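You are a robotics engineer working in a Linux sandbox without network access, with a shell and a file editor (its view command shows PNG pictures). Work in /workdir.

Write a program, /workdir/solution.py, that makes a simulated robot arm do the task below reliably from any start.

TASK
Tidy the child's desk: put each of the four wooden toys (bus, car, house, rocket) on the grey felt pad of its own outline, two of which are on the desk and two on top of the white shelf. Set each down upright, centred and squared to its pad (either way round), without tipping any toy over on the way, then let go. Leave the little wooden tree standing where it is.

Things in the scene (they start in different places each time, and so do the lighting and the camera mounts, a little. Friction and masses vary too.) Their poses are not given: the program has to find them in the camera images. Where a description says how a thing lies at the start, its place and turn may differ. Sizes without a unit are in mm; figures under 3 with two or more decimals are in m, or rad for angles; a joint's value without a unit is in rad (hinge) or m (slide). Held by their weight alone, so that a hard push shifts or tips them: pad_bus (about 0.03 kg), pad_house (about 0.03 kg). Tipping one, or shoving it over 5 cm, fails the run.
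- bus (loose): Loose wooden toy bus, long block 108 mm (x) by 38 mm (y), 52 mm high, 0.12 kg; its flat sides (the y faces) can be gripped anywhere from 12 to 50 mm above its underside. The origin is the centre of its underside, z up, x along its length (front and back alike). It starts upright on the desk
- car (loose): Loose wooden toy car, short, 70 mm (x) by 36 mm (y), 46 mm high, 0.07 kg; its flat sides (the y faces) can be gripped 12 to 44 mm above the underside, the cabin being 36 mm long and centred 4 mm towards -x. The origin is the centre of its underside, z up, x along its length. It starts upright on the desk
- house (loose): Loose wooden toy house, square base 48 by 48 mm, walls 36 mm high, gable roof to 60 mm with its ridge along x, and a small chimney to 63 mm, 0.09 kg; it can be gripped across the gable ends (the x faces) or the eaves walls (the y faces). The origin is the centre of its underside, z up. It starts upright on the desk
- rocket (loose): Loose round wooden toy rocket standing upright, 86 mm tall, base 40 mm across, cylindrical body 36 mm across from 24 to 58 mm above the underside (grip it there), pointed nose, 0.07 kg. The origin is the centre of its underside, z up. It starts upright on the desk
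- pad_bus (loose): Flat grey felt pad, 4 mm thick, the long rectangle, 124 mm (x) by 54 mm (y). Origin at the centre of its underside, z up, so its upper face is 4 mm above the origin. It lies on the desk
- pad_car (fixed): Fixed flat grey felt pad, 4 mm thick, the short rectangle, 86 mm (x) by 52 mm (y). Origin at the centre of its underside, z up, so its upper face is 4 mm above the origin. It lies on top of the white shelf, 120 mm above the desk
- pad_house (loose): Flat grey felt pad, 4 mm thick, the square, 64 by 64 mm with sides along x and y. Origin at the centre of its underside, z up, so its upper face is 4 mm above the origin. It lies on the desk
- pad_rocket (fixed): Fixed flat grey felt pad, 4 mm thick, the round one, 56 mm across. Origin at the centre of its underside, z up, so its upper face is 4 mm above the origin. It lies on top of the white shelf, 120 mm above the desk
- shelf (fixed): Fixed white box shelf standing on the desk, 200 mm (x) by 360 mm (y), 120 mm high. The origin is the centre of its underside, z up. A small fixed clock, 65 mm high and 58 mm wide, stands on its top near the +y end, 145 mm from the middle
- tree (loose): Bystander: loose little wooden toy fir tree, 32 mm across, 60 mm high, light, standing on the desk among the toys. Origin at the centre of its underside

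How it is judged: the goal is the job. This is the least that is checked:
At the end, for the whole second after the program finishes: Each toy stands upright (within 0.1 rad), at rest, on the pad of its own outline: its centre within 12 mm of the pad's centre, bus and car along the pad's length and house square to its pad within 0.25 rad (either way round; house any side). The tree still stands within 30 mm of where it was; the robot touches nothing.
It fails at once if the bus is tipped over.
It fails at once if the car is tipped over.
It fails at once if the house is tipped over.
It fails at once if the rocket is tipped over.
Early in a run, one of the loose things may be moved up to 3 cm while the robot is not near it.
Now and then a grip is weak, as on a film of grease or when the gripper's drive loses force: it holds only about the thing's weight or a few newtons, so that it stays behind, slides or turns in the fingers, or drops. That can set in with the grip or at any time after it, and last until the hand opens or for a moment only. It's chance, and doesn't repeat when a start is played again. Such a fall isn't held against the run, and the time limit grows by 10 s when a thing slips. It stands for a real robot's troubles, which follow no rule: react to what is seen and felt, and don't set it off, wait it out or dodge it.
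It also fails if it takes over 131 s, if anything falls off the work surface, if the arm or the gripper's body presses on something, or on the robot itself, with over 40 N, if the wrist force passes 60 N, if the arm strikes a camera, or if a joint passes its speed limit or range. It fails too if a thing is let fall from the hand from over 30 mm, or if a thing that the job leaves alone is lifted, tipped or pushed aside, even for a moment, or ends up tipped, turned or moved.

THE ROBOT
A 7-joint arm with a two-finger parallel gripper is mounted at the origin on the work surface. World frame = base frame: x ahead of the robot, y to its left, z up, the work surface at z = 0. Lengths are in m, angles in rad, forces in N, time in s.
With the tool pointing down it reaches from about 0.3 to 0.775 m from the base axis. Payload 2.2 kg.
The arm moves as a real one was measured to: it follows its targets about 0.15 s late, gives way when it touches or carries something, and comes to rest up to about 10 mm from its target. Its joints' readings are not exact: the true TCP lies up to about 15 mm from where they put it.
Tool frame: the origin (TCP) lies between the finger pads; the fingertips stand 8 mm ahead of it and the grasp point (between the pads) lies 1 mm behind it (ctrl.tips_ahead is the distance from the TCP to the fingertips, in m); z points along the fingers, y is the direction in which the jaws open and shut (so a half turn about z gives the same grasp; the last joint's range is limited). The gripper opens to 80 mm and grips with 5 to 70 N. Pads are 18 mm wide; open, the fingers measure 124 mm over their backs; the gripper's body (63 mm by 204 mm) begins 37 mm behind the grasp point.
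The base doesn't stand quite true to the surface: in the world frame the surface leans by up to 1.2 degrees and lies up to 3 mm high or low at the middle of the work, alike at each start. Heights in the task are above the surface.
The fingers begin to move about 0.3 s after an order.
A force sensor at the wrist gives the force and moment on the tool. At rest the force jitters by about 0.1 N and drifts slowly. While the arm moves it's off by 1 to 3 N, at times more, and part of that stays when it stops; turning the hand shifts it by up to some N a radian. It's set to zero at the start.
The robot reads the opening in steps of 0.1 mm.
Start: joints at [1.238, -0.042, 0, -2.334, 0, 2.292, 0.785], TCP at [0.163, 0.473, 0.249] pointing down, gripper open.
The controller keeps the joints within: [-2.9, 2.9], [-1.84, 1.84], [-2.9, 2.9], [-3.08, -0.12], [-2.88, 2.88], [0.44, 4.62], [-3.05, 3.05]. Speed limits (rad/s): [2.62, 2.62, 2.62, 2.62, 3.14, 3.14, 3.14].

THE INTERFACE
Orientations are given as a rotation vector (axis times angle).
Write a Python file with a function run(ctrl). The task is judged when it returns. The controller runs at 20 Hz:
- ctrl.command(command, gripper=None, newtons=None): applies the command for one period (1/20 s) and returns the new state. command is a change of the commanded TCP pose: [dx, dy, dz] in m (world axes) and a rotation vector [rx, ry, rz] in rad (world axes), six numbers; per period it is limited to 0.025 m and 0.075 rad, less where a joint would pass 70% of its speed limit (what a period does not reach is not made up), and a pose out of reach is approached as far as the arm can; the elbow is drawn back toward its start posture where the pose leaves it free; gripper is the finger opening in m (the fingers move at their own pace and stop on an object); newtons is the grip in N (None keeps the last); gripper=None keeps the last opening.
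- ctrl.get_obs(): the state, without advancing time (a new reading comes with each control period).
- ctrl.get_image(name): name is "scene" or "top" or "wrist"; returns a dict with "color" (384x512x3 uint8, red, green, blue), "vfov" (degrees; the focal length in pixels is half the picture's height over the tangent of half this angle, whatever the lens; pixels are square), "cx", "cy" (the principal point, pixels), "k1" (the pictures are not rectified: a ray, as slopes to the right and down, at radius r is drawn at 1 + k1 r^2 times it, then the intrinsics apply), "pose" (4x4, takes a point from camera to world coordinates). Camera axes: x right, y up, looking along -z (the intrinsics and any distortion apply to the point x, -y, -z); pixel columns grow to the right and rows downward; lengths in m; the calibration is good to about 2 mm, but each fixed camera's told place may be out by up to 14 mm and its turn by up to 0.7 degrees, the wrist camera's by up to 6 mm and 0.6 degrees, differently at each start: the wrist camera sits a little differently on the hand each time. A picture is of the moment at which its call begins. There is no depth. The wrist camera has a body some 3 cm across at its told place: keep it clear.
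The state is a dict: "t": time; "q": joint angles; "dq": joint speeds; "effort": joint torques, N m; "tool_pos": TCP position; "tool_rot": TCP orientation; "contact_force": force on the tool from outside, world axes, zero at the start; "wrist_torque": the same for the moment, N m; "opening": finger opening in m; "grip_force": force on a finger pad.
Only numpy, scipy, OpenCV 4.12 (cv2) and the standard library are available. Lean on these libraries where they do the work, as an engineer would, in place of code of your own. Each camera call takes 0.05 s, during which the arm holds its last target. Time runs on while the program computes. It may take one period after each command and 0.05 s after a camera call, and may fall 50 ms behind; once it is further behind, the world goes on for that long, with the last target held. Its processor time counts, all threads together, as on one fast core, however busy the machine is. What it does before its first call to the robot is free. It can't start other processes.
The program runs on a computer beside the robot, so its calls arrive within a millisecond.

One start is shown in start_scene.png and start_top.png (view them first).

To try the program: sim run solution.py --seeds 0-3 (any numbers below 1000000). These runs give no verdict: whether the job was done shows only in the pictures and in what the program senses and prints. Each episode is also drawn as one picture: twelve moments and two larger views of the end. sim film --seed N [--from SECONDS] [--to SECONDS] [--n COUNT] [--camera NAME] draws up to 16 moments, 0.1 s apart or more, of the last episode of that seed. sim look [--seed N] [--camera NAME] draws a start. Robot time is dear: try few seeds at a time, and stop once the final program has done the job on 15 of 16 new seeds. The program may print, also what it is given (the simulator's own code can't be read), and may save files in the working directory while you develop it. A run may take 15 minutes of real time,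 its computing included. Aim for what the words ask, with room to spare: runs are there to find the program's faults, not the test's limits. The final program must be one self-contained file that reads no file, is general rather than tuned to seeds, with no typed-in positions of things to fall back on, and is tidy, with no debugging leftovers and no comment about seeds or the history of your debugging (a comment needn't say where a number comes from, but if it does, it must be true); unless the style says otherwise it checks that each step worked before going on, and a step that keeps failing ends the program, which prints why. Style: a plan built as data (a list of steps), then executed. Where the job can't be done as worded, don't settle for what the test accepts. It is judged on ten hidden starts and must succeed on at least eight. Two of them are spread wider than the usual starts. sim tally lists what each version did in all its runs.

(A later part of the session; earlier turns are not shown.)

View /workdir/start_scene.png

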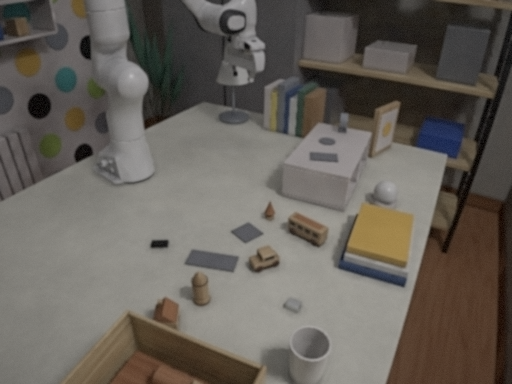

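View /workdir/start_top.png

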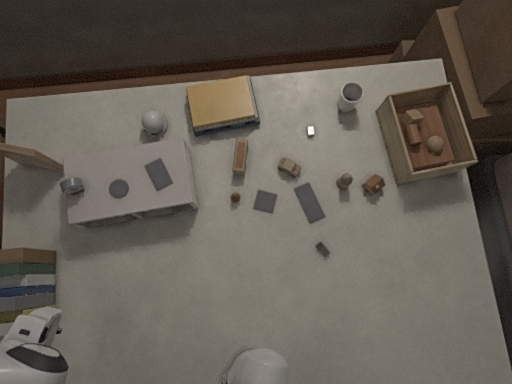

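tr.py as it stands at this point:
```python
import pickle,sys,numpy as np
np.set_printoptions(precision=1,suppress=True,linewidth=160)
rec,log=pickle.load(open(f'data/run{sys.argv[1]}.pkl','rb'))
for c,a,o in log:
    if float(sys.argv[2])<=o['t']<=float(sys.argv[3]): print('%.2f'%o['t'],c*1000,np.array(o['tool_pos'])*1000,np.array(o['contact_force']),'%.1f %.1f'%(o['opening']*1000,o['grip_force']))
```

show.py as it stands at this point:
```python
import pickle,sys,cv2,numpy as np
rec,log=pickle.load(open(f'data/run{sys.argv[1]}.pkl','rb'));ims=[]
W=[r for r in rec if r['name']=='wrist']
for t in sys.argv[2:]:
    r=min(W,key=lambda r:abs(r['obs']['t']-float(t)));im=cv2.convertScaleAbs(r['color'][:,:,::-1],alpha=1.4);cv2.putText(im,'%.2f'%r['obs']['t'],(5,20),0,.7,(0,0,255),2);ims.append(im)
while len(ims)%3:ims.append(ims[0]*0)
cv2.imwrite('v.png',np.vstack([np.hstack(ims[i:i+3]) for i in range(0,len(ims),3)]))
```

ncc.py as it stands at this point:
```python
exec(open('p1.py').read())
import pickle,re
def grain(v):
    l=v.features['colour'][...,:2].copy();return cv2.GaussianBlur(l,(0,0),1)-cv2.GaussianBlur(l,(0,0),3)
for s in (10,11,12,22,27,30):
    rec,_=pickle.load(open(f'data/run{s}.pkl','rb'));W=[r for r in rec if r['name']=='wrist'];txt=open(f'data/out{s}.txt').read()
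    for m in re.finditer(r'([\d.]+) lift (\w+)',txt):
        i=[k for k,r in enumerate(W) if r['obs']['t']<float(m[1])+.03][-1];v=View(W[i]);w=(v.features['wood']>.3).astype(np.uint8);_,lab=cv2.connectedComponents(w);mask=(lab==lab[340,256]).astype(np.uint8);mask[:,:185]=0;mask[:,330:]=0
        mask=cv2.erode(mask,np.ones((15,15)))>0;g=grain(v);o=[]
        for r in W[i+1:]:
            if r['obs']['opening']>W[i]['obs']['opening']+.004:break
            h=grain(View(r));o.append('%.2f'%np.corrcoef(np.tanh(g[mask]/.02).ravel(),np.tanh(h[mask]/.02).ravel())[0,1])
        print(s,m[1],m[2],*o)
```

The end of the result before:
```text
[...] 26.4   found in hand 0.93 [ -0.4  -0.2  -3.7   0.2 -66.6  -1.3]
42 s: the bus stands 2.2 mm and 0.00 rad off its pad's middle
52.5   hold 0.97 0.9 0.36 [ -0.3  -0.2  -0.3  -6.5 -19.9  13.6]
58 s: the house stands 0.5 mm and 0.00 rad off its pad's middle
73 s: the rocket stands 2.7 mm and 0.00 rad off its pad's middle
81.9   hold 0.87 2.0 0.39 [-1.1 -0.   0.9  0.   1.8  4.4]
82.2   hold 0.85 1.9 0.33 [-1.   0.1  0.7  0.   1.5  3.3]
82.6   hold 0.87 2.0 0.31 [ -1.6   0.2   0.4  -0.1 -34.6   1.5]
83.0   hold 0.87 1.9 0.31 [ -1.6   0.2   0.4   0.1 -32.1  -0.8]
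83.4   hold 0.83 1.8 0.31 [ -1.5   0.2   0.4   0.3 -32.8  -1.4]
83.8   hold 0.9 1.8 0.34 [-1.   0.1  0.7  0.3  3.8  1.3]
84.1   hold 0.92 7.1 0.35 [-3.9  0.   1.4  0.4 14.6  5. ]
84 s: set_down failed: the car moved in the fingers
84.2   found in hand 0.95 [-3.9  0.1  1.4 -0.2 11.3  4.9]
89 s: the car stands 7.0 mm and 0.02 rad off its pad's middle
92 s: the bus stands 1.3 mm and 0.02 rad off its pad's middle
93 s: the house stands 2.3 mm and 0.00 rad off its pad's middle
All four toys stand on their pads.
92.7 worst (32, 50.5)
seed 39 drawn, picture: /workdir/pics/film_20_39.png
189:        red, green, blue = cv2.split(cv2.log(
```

```bash
cd /workdir; sed -n '/carry bus/,/release bus/p' data/out21.txt | head -12; echo; sed -n '/sight car/,/recover car/p' data/out40.txt; echo; sed -n '/sight bus/,/check bus/p' data/out39.txt | head -40; sed -n '/carry car/,/check car/p' data/out39.txt; python3 tr.py 40 58 60.2; sim film --seed 40 --from 56 --to 61 --n 12 --camera scene;python3 show.py 39 13.5 14.5 26.3 83.8 84.1 88.5; mv v.png a.png;  python3 show.py 21 33.6 33.3 32.9;python3 -c "
import cv2,numpy as np
cv2.imwrite('v.png',np.vstack([cv2.imread('a.png'),cv2.imread('v.png')]))"
```

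View /workdir/v.png

```text
    31.9 carry bus
    31.9   placing 0.0 0.0 0.068 0.063 True
    33.6   update pad_bus 0.0 [ -36.   -10.     0.     0.     0.  1656.2]
    34 s: carry failed: the pad_bus is not where it was seen
    33.6 recover bus
    33.7   found in hand 0.95 [ -1.3  -0.1  -0.5  -0.3 -31.2   6.6]
    36.1   touched True [ 0.4 -0.3  2.7 -3.  -0.8 -2.1] [-1.1  0.3  2.6]
    38.3 check bus
    38.9   update bus 0.9 [-2.  -1.3  2.5  0.3  4.3  7.2]
    38.9   refine pad_bus 0.89 [ 4.4 -1.5  0.7  0.7  0.8 14.1]
    39 s: the bus stands 6.0 mm and 0.01 rad off its pad's middle
    38.9 sight car

    51.4 sight car
    51.5   plan car 105.3 spin 0 [  0.  38. 450.] [(98.0, 0.39, 0.08, -0.006), (0.4, 0.0, 0.066, 0.022)]
    52.9   update car 0.88 [ -6.5  -9.6   4.6  -1.1  -0.4 -40.2]
    53.0   plan car 80.6 spin 0 [  0.  38. 450.] [(73.3, 0.33, 0.08, -0.003), (0.4, 0.0, 0.066, 0.022)]
    53.0 grasp car
    54.3   refine car 0.84 [-0.7  2.3 -1.6 -6.5 -1.1 20.7]
    55.9   at grasp [-0.6  3.2  1.2  9.8 -7.   8.9]
    56.9   gripped 0.86 [-0.6  8.2 -2.9 -4.1 42.5 -7.3] 0.0387 33.6 [ -0.5 -10.4   4.1]
    56.9 lift car
    57.8 carry car
    57.9   placing 0.1 0.0 0.066 0.024 True
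    60 s: carry failed: the hand bumped into something
    59.6 recover car
    63.8 sight car
    63.9   plan car 80.1 spin 0 [  0.  38. 250.] [(74.9, 0.33, 0.08, -0.003), (0.7, 0.0, 0.066, 0.017)]
    65.0   update car 0.78 [ -0.8  -5.3  -9.8   1.3  -0.3 221.2]
    65.2   plan car 69.7 spin 0 [  0.  38. 250.] [(64.4, 0.39, 0.08, -0.001), (0.8, 0.0, 0.066, 0.017)]
    65.2 grasp car
    66.7   refine car 0.74 [-2.   1.  -3.3 -7.5  1.3  2.5]
    67.5   refine car 0.72 [-0.2  0.3 -0.1 -8.5  4.2 -2.8]
    69.2   at grasp [-0.7  0.9  1.4 12.4  3.6 -2.4]
    70.1   gripped 0.78 [ -0.9   2.5   0.7 118.4 -18.2  -6.1] 0.0385 33.6 [ 0.1 -0.2  0.5]
    70.1 lift car
    71.0 carry car
    71.0   placing 0.0 0.0 0.066 0.026 True
    73.9   update pad_car 0.94 [-4.4 -4.5 -4.3 -4.5 -6.8  6.6]
    73.9   placing 0.0 0.0 0.066 0.022 True
    73.9 set_down car
    74.9   refine pad_car 1.0 [-0.6  1.4  1.4 -5.4 -0.5 -7.2]
    76.7   touched True [ 0.6  0.1  1.9  2.4 -1.2 -0.6] [-0.4 -1.2  3.4]
    76.7 release car
    78.6 check car
    79.5   update car 0.65 [ 4.3 -5.5  5.5 -5.  -3.3 10.8]
    79.6   refine pad_car 0.93 [ 2.9 -1.2 -0.8  1.3  2.4  2.6]
    80 s: the car stands 4.6 mm and 0.01 rad off its pad's middle
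    79.6 sight rocket
    79.6   plan rocket 0.1 spin 4.71 [ 0. 54.  0.] [(0.1, 0.0, 0.066, 0.046), (0.0, 0.0, 0.066, 0.039)]
    82.1   update rocket 0.95 [-1.1  1.8  6.6 -3.7 -1.8 -0. ]
    82.1   plan rocket 0.0 spin 4.71 [ 0. 54.  0.] [(0.0, 0.0, 0.066, 0.051), (0.0, 0.0, 0.066, 0.038)]
    82.1 grasp rocket
    83.0   refine rocket 0.96 [ 0.3  0.2  0.1 -4.9 -3.8 -0. ]
    84.9   at grasp [-0.1  0.2  0.3  1.7  0.9  0.4]
    85.7   gripped 0.89 [-1.3 -0.7  1.4  2.7 15.8 -0.7] 0.035 35.0 [-0.4 -0.3  0.3]
    85.7 lift rocket
    86.6 carry rocket
    86.7   placing 0.0 0.0 0.066 0.046 True
    90.0   update pad_rocket 0.96 [-1.6 -4.7  0.6  0.9  1.3  0. ]
    90.0   placing 0.0 0.0 0.066 0.268 True
    90.0 set_down rocket
    91.2   refine pad_rocket 0.77 [-2.6  1.5 -1.  -1.1 -4.4  0. ]
    93.2   touched True [-1.3 -0.5  0.6  1.  -2.8 -0.2] [-1.  -0.8  3.8]
    93.2 release rocket
    95.4 check rocket
    96.3   update rocket 0.92 [ 2.4 -2.8  2.7  0.7 -4.4 -0. ]
    96.3   refine pad_rocket 0.91 [ 0.4 -1.7 -0.4 -1.3 -2.1  0. ]
    96 s: the rocket stands 1.7 mm and 0.00 rad off its pad's middle
    96.3 recheck bus
    99.0   update bus 0.87 [-0.   0.4 -0.4 -2.6 -6.9  2.1]
    99.0   refine pad_bus 0.86 [0.2 0.5 0.4 0.3 3.8 7.2]
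    99 s: the bus stands 1.6 mm and 0.01 rad off its pad's middle
    99.0 recheck house
    100.4   update house 0.9 [ 0.1  0.4 -0.8 -6.4 -0.2  1.8]
    100.4   refine pad_house 0.93 [ 0.6 -0.4  0.  -0.3 -0.3 11.4]
    100 s: the house stands 0.9 mm and 0.03 rad off its pad's middle
    All four toys stand on their pads.
    100.4 worst (78, 59.6)
    END 100.4083
seed 40 drawn, picture: /workdir/pics/film_19_40.png
1 run

    8.8 sight bus
    8.8   plan bus 0.5 spin 0 [ 0. 31.  0.] [(0.1, 0.0, 0.068, 0.027), (0.3, 0.0, 0.068, 0.067)]
    10.5   update bus 0.98 [ 5.6  4.5  5.1 -2.2  2.8 11.1]
    10.5   plan bus 0.3 spin 0 [ 0. 31.  0.] [(0.0, 0.0, 0.068, 0.027), (0.3, 0.0, 0.068, 0.067)]
    10.5 grasp bus
    11.7   refine bus 0.91 [-2.  -0.2  0.6  0.6  0.8 -1. ]
    12.8   at grasp [ 0.6 -0.2 -1.1  2.3  1.1  0.2]
    13.6   gripped 0.79 [  0.2  -0.2  -3.1  -0.4 -60.5   4.4] 0.0378 35.0 [-0.2  0.3  0.6]
    13.6 lift bus
    14.5   hold 0.98 11.1 0.79 [ 3.9  0.2  2.  -0.1 56.1 -2.9]
    14 s: lift failed: the bus moved in the fingers
    14.5 recover bus
    14.6   found in hand 0.98 [ 3.8  0.2  2.  -0.2 54.8 -2.4]
    16.5   touched True [-0.2 -0.1  0.9 -2.7 -4.   2.7] [-0.4  0.2  2.8]
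    18.7 sight bus
    18.7   plan bus 0.3 spin 0 [ 0. 31.  0.] [(0.0, 0.0, 0.068, 0.025), (0.3, 0.0, 0.068, 0.067)]
    19.4   update bus 0.96 [-2.1 -3.  -2.5 -0.6  0.3  3.7]
    19.4   plan bus 0.3 spin 0 [ 0. 31.  0.] [(0.0, 0.0, 0.068, 0.022), (0.3, 0.0, 0.068, 0.067)]
    19.4 grasp bus
    20.7   refine bus 0.87 [-1.6  0.7  1.5 -1.9 -0.3  0.7]
    21.5   refine bus 0.87 [ 0.6  0.2  0.1 -1.7  1.2 -0.8]
    23.2   at grasp [ 0.3 -0.1  0.2  3.1  1.1 -2. ]
    24.0   gripped 0.74 [ -0.4  -0.1  -2.1  -0.2 -36.    1.9] 0.0378 35.0 [ 0.3  0.  -0.1]
    24.0 lift bus
    24.9 carry bus
    24.9   placing 0.0 0.0 0.068 0.064 True
    26.3   hold 0.95 10.3 0.79 [ 3.2 -0.2 -0.3 -0.  11.3  0.2]
    26 s: carry failed: the bus moved in the fingers
    26.3 recover bus
    26.4   found in hand 0.93 [ -0.4  -0.2  -3.7   0.2 -66.6  -1.3]
    28.3   touched True [ 0.7 -0.1 12.9 -0.1  0.5  0.5] [-1.6  0.2  7.5]
    30.6 sight bus
    30.6   plan bus 0.0 spin 0 [ 0. 31.  0.] [(0.0, 0.0, 0.068, 0.076), (0.0, 0.0, 0.068, 0.067)]
    31.4   update bus 0.84 [ 3.3 -2.3 -6.9 -0.7 -1.9 10.1]
    31.4   plan bus 0.0 spin 0 [ 0. 31.  0.] [(0.0, 0.0, 0.068, 0.071), (0.0, 0.0, 0.068, 0.067)]
    31.4 grasp bus
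    32.7   refine bus 0.81 [  0.7   1.3   0.3  -1.3 -11.8  -0.8]
    33.9   at grasp [-0.4  0.  -2.1  1.1  5.1 -0.6]
    34.7   gripped 0.88 [ 0.  -0.2  0.5  2.3 13.2 -4.5] 0.0378 35.0 [-0.1 -0.1  0.2]
    34.7 lift bus
    79.7 carry car
    79.8   placing 1.6 0.0 0.066 0.01 True
    81.9   hold 0.87 2.0 0.39 [-1.1 -0.   0.9  0.   1.8  4.4]
    82.2   hold 0.85 1.9 0.33 [-1.   0.1  0.7  0.   1.5  3.3]
    82.6   hold 0.87 2.0 0.31 [ -1.6   0.2   0.4  -0.1 -34.6   1.5]
    83.0   hold 0.87 1.9 0.31 [ -1.6   0.2   0.4   0.1 -32.1  -0.8]
    83.0   neighbour rocket 0.99 [  0.6   0.1   0.3   4.1 -13.   -0. ]
    83.0   update pad_car 0.98 [ -1.6  -3.1  -7.2 -17.4 -10.    3.5]
    83.1   placing 19.8 0.0 0.066 0.003 True
    83.1 set_down car
    83.4   hold 0.83 1.8 0.31 [ -1.5   0.2   0.4   0.3 -32.8  -1.4]
    83.8   hold 0.9 1.8 0.34 [-1.   0.1  0.7  0.3  3.8  1.3]
    84.1   hold 0.92 7.1 0.35 [-3.9  0.   1.4  0.4 14.6  5. ]
    84 s: set_down failed: the car moved in the fingers
    84.1 recover car
    84.2   found in hand 0.95 [-3.9  0.1  1.4 -0.2 11.3  4.9]
    86.4   touched True [-0.   0.   2.6  1.4 -0.5  0.6] [-0.5 -0.6  3.1]
    88.5 check car
58.04 [-0.  -0.9  2.7  0.3  0.7 -1.7] [551.   65.4  68.1] [ 1.2 -2.1  2.3] 38.7 33.3
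58.09 [-0.  -1.2  4.7  0.1  0.8 -2. ] [550.9  66.   68.6] [ 1.5 -1.6  1.4] 38.7 33.3
58.14 [-0.  -1.2  6.7  0.   0.8 -2.1] [550.6  66.1  68.9] [ 0.5 -1.4 -0.1] 38.7 33.3
58.19 [ 0.  -1.2  8.3 -0.   0.7 -2.2] [550.1  66.2  69.7] [ 0.  -0.4 -2. ] 38.7 33.3
58.29 [ 0.1 -1.3  9.6 -0.1  0.4 -2.3] [549.6  66.1  76.1] [-1.1  0.  -1.4] 38.7 33.3
58.34 [ 0.1 -1.2 10.1 -0.4  0.  -2.8] [550.1  65.4  81.6] [-1.5 -0.6 -1.6] 38.7 33.3
58.39 [ 0.1 -1.2  9.4 -0.5  0.2 -2.9] [550.6  64.5  88.1] [-0.9 -0.9 -1.7] 38.7 33.3
58.44 [ 0.  -1.   9.8 -0.5  0.2 -2.9] [551.1  63.3  96.2] [-0.3 -1.  -1.8] 38.7 33.3
58.49 [-0.  -0.9  9.9 -0.5  0.2 -2.8] [551.6  61.8 105.6] [ 0.9 -0.1  0.3] 38.7 33.3
58.54 [-0.1 -0.7  9.9 -0.4  0.3 -2.7] [552.   60.4 116.1] [-0.8 -0.2  0. ] 38.7 33.3
58.64 [-0.2 -0.6 10.4 -0.4  0.3 -2.4] [552.3  57.7 138.1] [1.3 0.2 0.4] 38.7 33.3
58.69 [-0.2 -0.2  9.4 -0.1  0.4 -2. ] [552.1  56.7 147.5] [ 2.1 -0.7  0.8] 38.7 33.3
58.74 [-0.2  0.2  9.2  0.2  0.7 -2. ] [551.4  56.2 155.2] [-0.2 -0.3 -1.3] 38.7 33.3
58.79 [-0.2  1.6  8.6  0.4  0.9 -2.4] [550.6  56.1 162.4] [-1.7 -0.2 -1.3] 38.7 33.3
58.84 [-0.3  3.9  7.4  0.5  1.1 -3.3] [549.9  56.  169.5] [-0.3 -0.8 -1.1] 38.7 33.3
58.89 [-0.4  6.8  5.8  0.7  1.4 -4.4] [549.   56.3 176.9] [-0.2 -0.5 -0.3] 38.7 33.3
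58.99 [-0.6 10.4  4.9  1.   1.8 -5.9] [547.5  59.7 192.2] [-0.8 -0.3 -0.3] 38.7 33.3
59.04 [-0.7 13.1  3.1  1.   2.  -6.5] [547.1  62.9 198.5] [-0.4 -1.3 -0.7] 38.7 33.3
59.09 [-0.7 14.   2.4  1.   2.3 -6.7] [546.8  68.2 203.3] [ 0.1 -2.5  0.5] 38.7 33.3
59.14 [-0.8 14.9  2.2  0.8  2.4 -7. ] [546.5  76.9 206.9] [ 0.7 -3.5  0.4] 38.7 33.3
59.19 [-0.9 15.3  2.2  0.4  2.4 -7. ] [545.5  89.3 209.6] [ 0.9 -3.6  1.2] 38.7 33.3
59.24 [-0.9 15.4  2.2 -0.1  2.  -7.3] [543.8 104.6 211.7] [ 1.3 -2.8  0.4] 38.7 33.3
59.34 [-1.  15.6  2.2 -0.6  1.5 -8.5] [538.5 138.6 215.4] [ 1.   3.2 -1.9] 38.7 33.3
59.39 [  3.2 -51.  -18.8  -4.2  -8.6  27.8] [536.3 152.2 216.7] [-1.5  1.9 -0.9] 38.7 33.3
59.44 [  1.6 -25.5  -9.4  -2.1  -4.3  13.9] [535.2 161.8 217.6] [-1.7  4.2  0.6] 38.7 33.2
59.49 [  0.8 -12.8  -4.7  -1.1  -2.2   6.9] [535.  163.6 217. ] [-0.8  8.1  0.8] 38.7 33.2
59.54 [ 0.4 -6.4 -2.4 -0.5 -1.1  3.5] [535.9 153.5 213.7] [ 0.6  6.2 -1.3] 38.7 33.2
59.59 [ 0.2 -3.2 -1.2 -0.3 -0.5  1.7] [537.1 134.8 208.6] [-0.2  1.1 -2.1] 38.7 33.3
59.64 [ 0.1 -1.6 -0.6 -0.1 -0.3  0.9] [538.5 114.4 203.6] [-0.6 -2.7 -3.1] 38.7 33.3
59.74 [ 1.4 -1.9 -1.   1.2 -2.5  4.2] [540.3  87.8 196.6] [ 0.2 -5.  -2.3] 38.7 33.3
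59.79 [ 1.6 -1.7 -1.2  0.6  1.6  4.9] [540.4  84.2 194.9] [ 0.1 -3.8 -1.9] 38.7 33.3
59.84 [ 2.1 -1.5 -2.1  1.   5.8  4. ] [540.2  85.2 194.4] [-0.1 -1.9 -1.1] 38.7 33.3
59.89 [ 2.5 -1.4 -3.8  1.4  8.7  2.9] [539.8  88.1 194.6] [-0.6 -0.2 -1.3] 38.7 33.3
59.94 [ 2.6 -1.4 -5.9  1.4  9.3  2.1] [539.8  90.8 194.7] [-1.   0.4 -0.8] 38.7 33.3
59.99 [ 2.4 -1.5 -8.   1.1  7.8  1.8] [540.6  92.1 194.2] [-0.4  0.2  0.1] 38.7 33.3
60.04 [ 2.  -1.7 -9.7  0.7  5.1  1.9] [541.9  92.  192.1] [-1.3 -0.6  0.6] 38.7 33.3
60.09 [  1.6  -1.9 -10.6   0.5   2.8   2. ] [543.5  90.7 187.8] [-0.2 -0.5  0.7] 38.7 33.3
60.14 [  1.3  -1.9 -10.9   0.6   2.    1.9] [544.8  88.7 180.9] [-0.8  1.   0.9] 38.7 33.3
60.19 [  1.3  -1.9 -10.9   0.7   1.7   1.5] [545.9  86.3 171.6] [-0.3 -2.1  0.2] 38.7 33.3
picture: /workdir/pics/part_2_40.png
```

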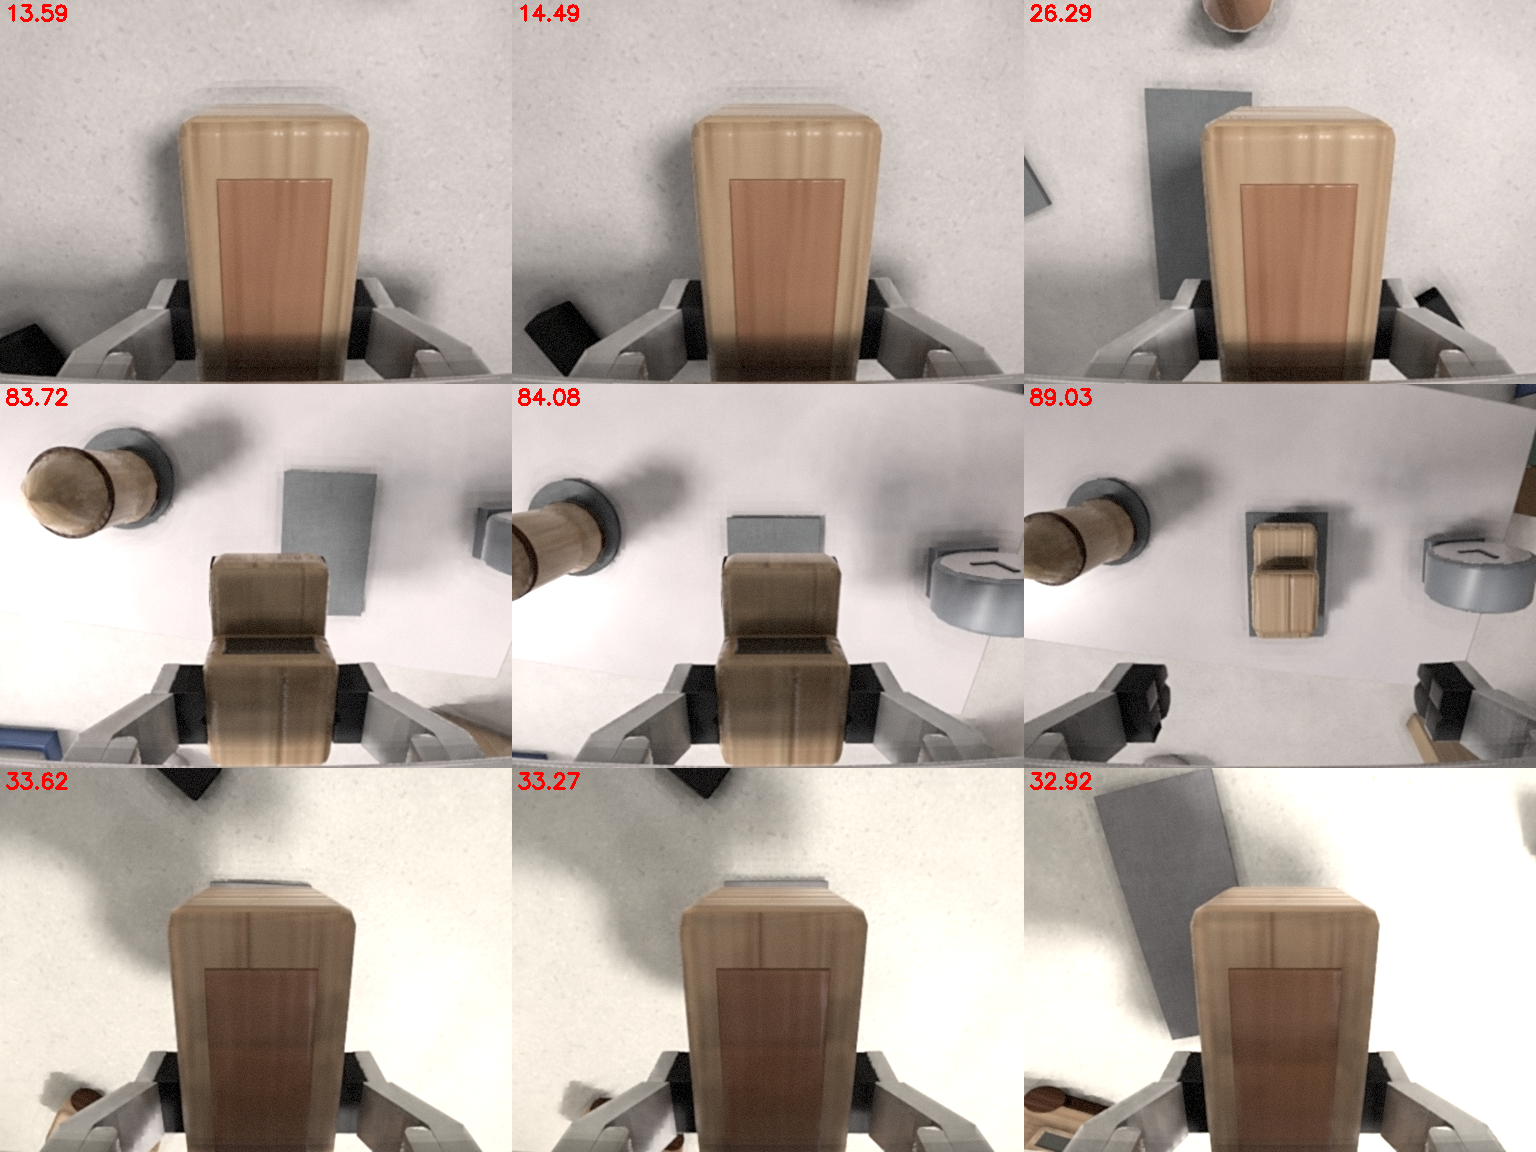

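```bash
cd /workdir; python3 - <<'E'
import pickle,numpy as np
np.set_printoptions(precision=2,suppress=True,linewidth=170)
rec,log=pickle.load(open('data/run49.pkl','rb'))
for c,a,o in log:
    if 74.6<o['t']<76.1: print('%.2f'%o['t'],c[:3]*1000,np.array(o['tool_pos'])*1000,np.array(o['q']),abs(np.array(o['dq'])).max().round(2))
exec(open('src.py').read())
for s,t,rows in ((39,13.6,(90,130)),(39,83.72,(160,190)),(22,14.33,(110,150)),(21,33.6,(100,150))):
    rec,_=pickle.load(open(f'data/run{s}.pkl','rb'));r=min(rec,key=lambda r:abs(r['obs']['t']-t));v=View(r);print(s,t,(v.features['wood'][rows[0]:rows[1],268:272].mean(1)*100).astype(int))
E
cat > ncc.py <<'E'
exec(open('src.py').read())
import pickle,re
for s in (10,11,12,22,27,30,39,21,49):
    rec,_=pickle.load(open(f'data/run{s}.pkl','rb'));W=[r for r in rec if r['name']=='wrist'];txt=open(f'data/out{s}.txt').read()
    for m in re.finditer(r'([\d.]+) lift (\w+)',txt):
        i=[k for k,r in enumerate(W) if r['obs']['t']<float(m[1])+.03][-1];v=View(W[i]);w=(v.features['wood']>.3).astype(np.uint8);_,lab=cv2.connectedComponents(w);mask=(lab==lab[340,256]).astype(np.uint8);mask[:,:185]=0;mask[:,330:]=0;mask[365:]=0
        mask=cv2.erode(mask,np.ones((15,15)))>0;g=v.grain()[mask].ravel();o=[]
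        for r in W[i+1:]:
            if r['obs']['opening']>W[i]['obs']['opening']+.004:break
            H=View(r).grain();c=[np.corrcoef(g,np.roll(H,k,0)[mask].ravel())[0,1] for k in (0,-4,4,-8,8)];o.append((c[0],c[0]-max(c[1:])));g=.75*g+.25*H[mask].ravel()
        print(s,m[1],m[2],np.min(o,0).round(2),end=' | ')
    print()
E
python3 ncc.py
```

```text
74.62 [ 0.51  0.   -0.78] [633.24 355.26 276.47] [ 0.48  0.61  0.05 -1.31 -0.02  1.93  0.91] 0.05
74.67 [ 0.5   0.   -0.95] [633.21 355.28 276.91] [ 0.48  0.61  0.05 -1.31 -0.02  1.92  0.91] 0.02
74.72 [ 0.5   0.   -1.01] [633.22 355.17 276.68] [ 0.48  0.61  0.04 -1.31 -0.02  1.92  0.91] 0.02
74.83 [ 0.14 -0.23 -0.18] [633.5  354.69 274.89] [ 0.48  0.62  0.04 -1.31 -0.02  1.92  0.91] 0.04
74.88 [-0.8  -1.48 -0.82] [633.76 354.47 273.75] [ 0.48  0.62  0.04 -1.31 -0.02  1.92  0.91] 0.04
74.92 [-2.49 -3.81 -1.99] [634.03 354.27 272.82] [ 0.48  0.62  0.04 -1.31 -0.02  1.92  0.91] 0.03
74.97 [-4.69 -6.89 -3.49] [634.18 353.88 272.08] [ 0.48  0.62  0.04 -1.31 -0.02  1.92  0.91] 0.02
75.03 [ -6.99 -10.09  -5.  ] [634.2  352.9  271.11] [ 0.48  0.62  0.04 -1.31 -0.02  1.92  0.91] 0.06
75.08 [ -8.99 -12.82  -6.16] [633.62 350.57 268.66] [ 0.48  0.62  0.04 -1.32 -0.02  1.92  0.91] 0.22
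75.12 [-10.43 -14.69  -6.81] [631.51 345.72 263.8 ] [ 0.48  0.62  0.03 -1.33 -0.02  1.93  0.9 ] 0.52
75.17 [-11.29 -15.7   -6.99] [628.41 338.33 257.07] [ 0.48  0.6   0.02 -1.37 -0.02  1.94  0.89] 0.87
75.22 [-11.85 -16.09  -6.99] [624.22 328.16 249.21] [ 0.47  0.58  0.02 -1.42 -0.02  1.96  0.88] 1.17
75.28 [-11.85 -16.09  -6.99] [618.79 315.23 241.23] [ 0.46  0.56  0.01 -1.49 -0.02  1.99  0.86] 1.39
75.33 [-11.85 -16.09  -6.99] [613.1  300.52 234.88] [ 0.45  0.52  0.01 -1.56 -0.02  2.03  0.84] 1.48
75.38 [-11.85 -16.09  -6.99] [607.45 284.9  231.49] [ 0.44  0.48  0.   -1.63 -0.02  2.08  0.82] 1.51
75.42 [-11.85 -16.09  -6.99] [600.61 268.63 230.02] [ 0.43  0.44 -0.   -1.71 -0.02  2.12  0.79] 1.57
75.47 [-11.85 -16.09  -7.5 ] [591.37 251.72 228.28] [ 0.41  0.39 -0.01 -1.79 -0.02  2.16  0.77] 1.65
75.53 [-11.85 -16.07  -7.95] [578.89 233.99 223.88] [ 0.4   0.34 -0.01 -1.87 -0.01  2.2   0.74] 1.77
75.58 [-11.85 -15.65  -7.95] [562.49 215.29 214.84] [ 0.38  0.3  -0.02 -1.97 -0.01  2.24  0.71] 1.9
75.62 [-11.6  -14.74  -7.92] [543.61 196.15 201.72] [ 0.37  0.26 -0.02 -2.06  0.    2.28  0.68] 1.88
75.67 [-10.68 -12.84  -7.34] [525.33 177.72 187.53] [ 0.35  0.23 -0.03 -2.15  0.01  2.33  0.64] 1.73
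75.72 [-8.66 -9.96 -6.55] [508.78 160.6  174.53] [ 0.34  0.2  -0.03 -2.23  0.01  2.38  0.61] 1.54
75.78 [-5.69 -6.51 -5.79] [494.27 145.25 163.79] [ 0.33  0.17 -0.04 -2.31  0.01  2.43  0.58] 1.34
75.83 [-2.86 -3.12 -4.57] [481.84 132.24 155.51] [ 0.31  0.15 -0.05 -2.37  0.02  2.48  0.55] 1.14
75.88 [-0.57 -0.41 -3.12] [471.7  122.28 149.57] [ 0.3   0.13 -0.05 -2.42  0.02  2.52  0.53] 0.91
75.92 [ 0.96  1.23 -1.73] [464.05 115.85 145.61] [ 0.3   0.11 -0.05 -2.46  0.03  2.56  0.51] 0.68
75.97 [ 1.8   1.89 -0.71] [459.06 112.97 143.32] [ 0.29  0.1  -0.05 -2.49  0.03  2.58  0.5 ] 0.51
76.03 [ 1.92  1.92 -0.16] [456.67 112.69 142.34] [ 0.29  0.1  -0.05 -2.5   0.03  2.61  0.49] 0.36
76.08 [1.92 1.92 0.  ] [456.52 113.92 142.3 ] [ 0.29  0.09 -0.05 -2.51  0.03  2.62  0.49] 0.22
39 13.6 [  0   0   0   0   0   0   0   0   0   0   1   4   8  16  25  33  38  42  44  42  41  39  39  41  47  59  72  84  92  97 102 108 109 110 109 109 108 108 106 101]
39 83.72 [  0   0   0   0   0   1   2   5  11  20  31  39  44  48  50  52  57  64  76  91 102 105 107 108 109 108 104 103 102 101]
22 14.33 [ 1  1  1  1  1  1  2  2  4  8 15 24 32 39 44 47 48 49 52 52 51 53 59 63 61 57 56 54 52 50 49 51 58 69 82 93 99 99 99 99]
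21 33.6 [  0   0   0   0   0   0   0   0   0   0   0   0   2   4   4   2   0   2  11  24  37  46  52  56  58  56  55  59  65  64  58  56  57  56  54  52  55  67  83  96 100 103
 104 106 109 109 108 108 107 108]
10 15.5 bus [0.63 0.17] | 10 27.7 bus [0.84 0.92] | 10 43.5 house [0.86 0.88] | 10 57.0 car [0.88 0.63] | 10 73.6 rocket [0.91 0.56] | 
11 16.0 bus [0.76 0.09] | 11 32.2 house [0.83 0.79] | 11 45.5 car [0.9  0.44] | 11 63.1 rocket [0.87 0.41] | 
12 15.6 bus [0.64 0.11] | 12 31.4 bus [0.89 0.16] | 12 44.1 bus [0.86 0.15] | 12 59.9 bus [0.85 0.36] | 12 75.5 house [-0.45 -0.86] | 12 85.2 house [0.89 1.07] | 12 97.7 car [0.77 0.49] | 12 114.7 rocket [0.73 0.45] | 
22 14.4 bus [0.94 0.27] | 22 26.5 bus [-0.13 -0.12] | 22 35.1 bus [0.94 0.28] | 22 47.8 house [0.46 0.29] | 22 63.2 car [0.66 0.37] | 22 82.5 rocket [0.86 0.59] | 22 94.0 rocket [0.77 0.39] | 
27 14.5 bus [0.86 0.35] | 27 22.0 bus [0.77 0.33] | 27 36.7 house [0.86 0.22] | 27 52.4 car [ 0.47 -0.2 ] | 27 64.8 car [0.66 0.45] | 27 79.2 rocket [ 0.15 -0.39] | 27 86.0 rocket [0.82 0.41] | 
30 14.9 bus [0.5  0.48] | 30 29.2 bus [0.9  0.37] | 30 41.5 bus [0.86 0.39] | 30 54.2 car [0.76 0.43] | 30 71.3 rocket [0.9  0.54] | 30 86.2 house [0.87 0.97] | 
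39 13.6 bus [0.82 0.3 ] | 39 24.0 bus [0.84 0.32] | 39 34.7 bus [0.9  0.35] | 39 48.8 house [0.6  0.53] | 39 63.1 rocket [0.63 0.43] | 39 78.8 car [0.61 0.29] | 
21 14.6 house [0.52 0.39] | 21 31.0 bus [0.67 0.28] | 21 44.3 car [0.53 0.19] | 21 60.9 rocket [0.86 0.57] | 
49 16.7 house [0.72 0.6 ] | 49 33.8 bus [0.74 0.2 ] | 49 47.0 car [0.73 0.39] | 49 63.2 rocket [0.8  0.44] |
```

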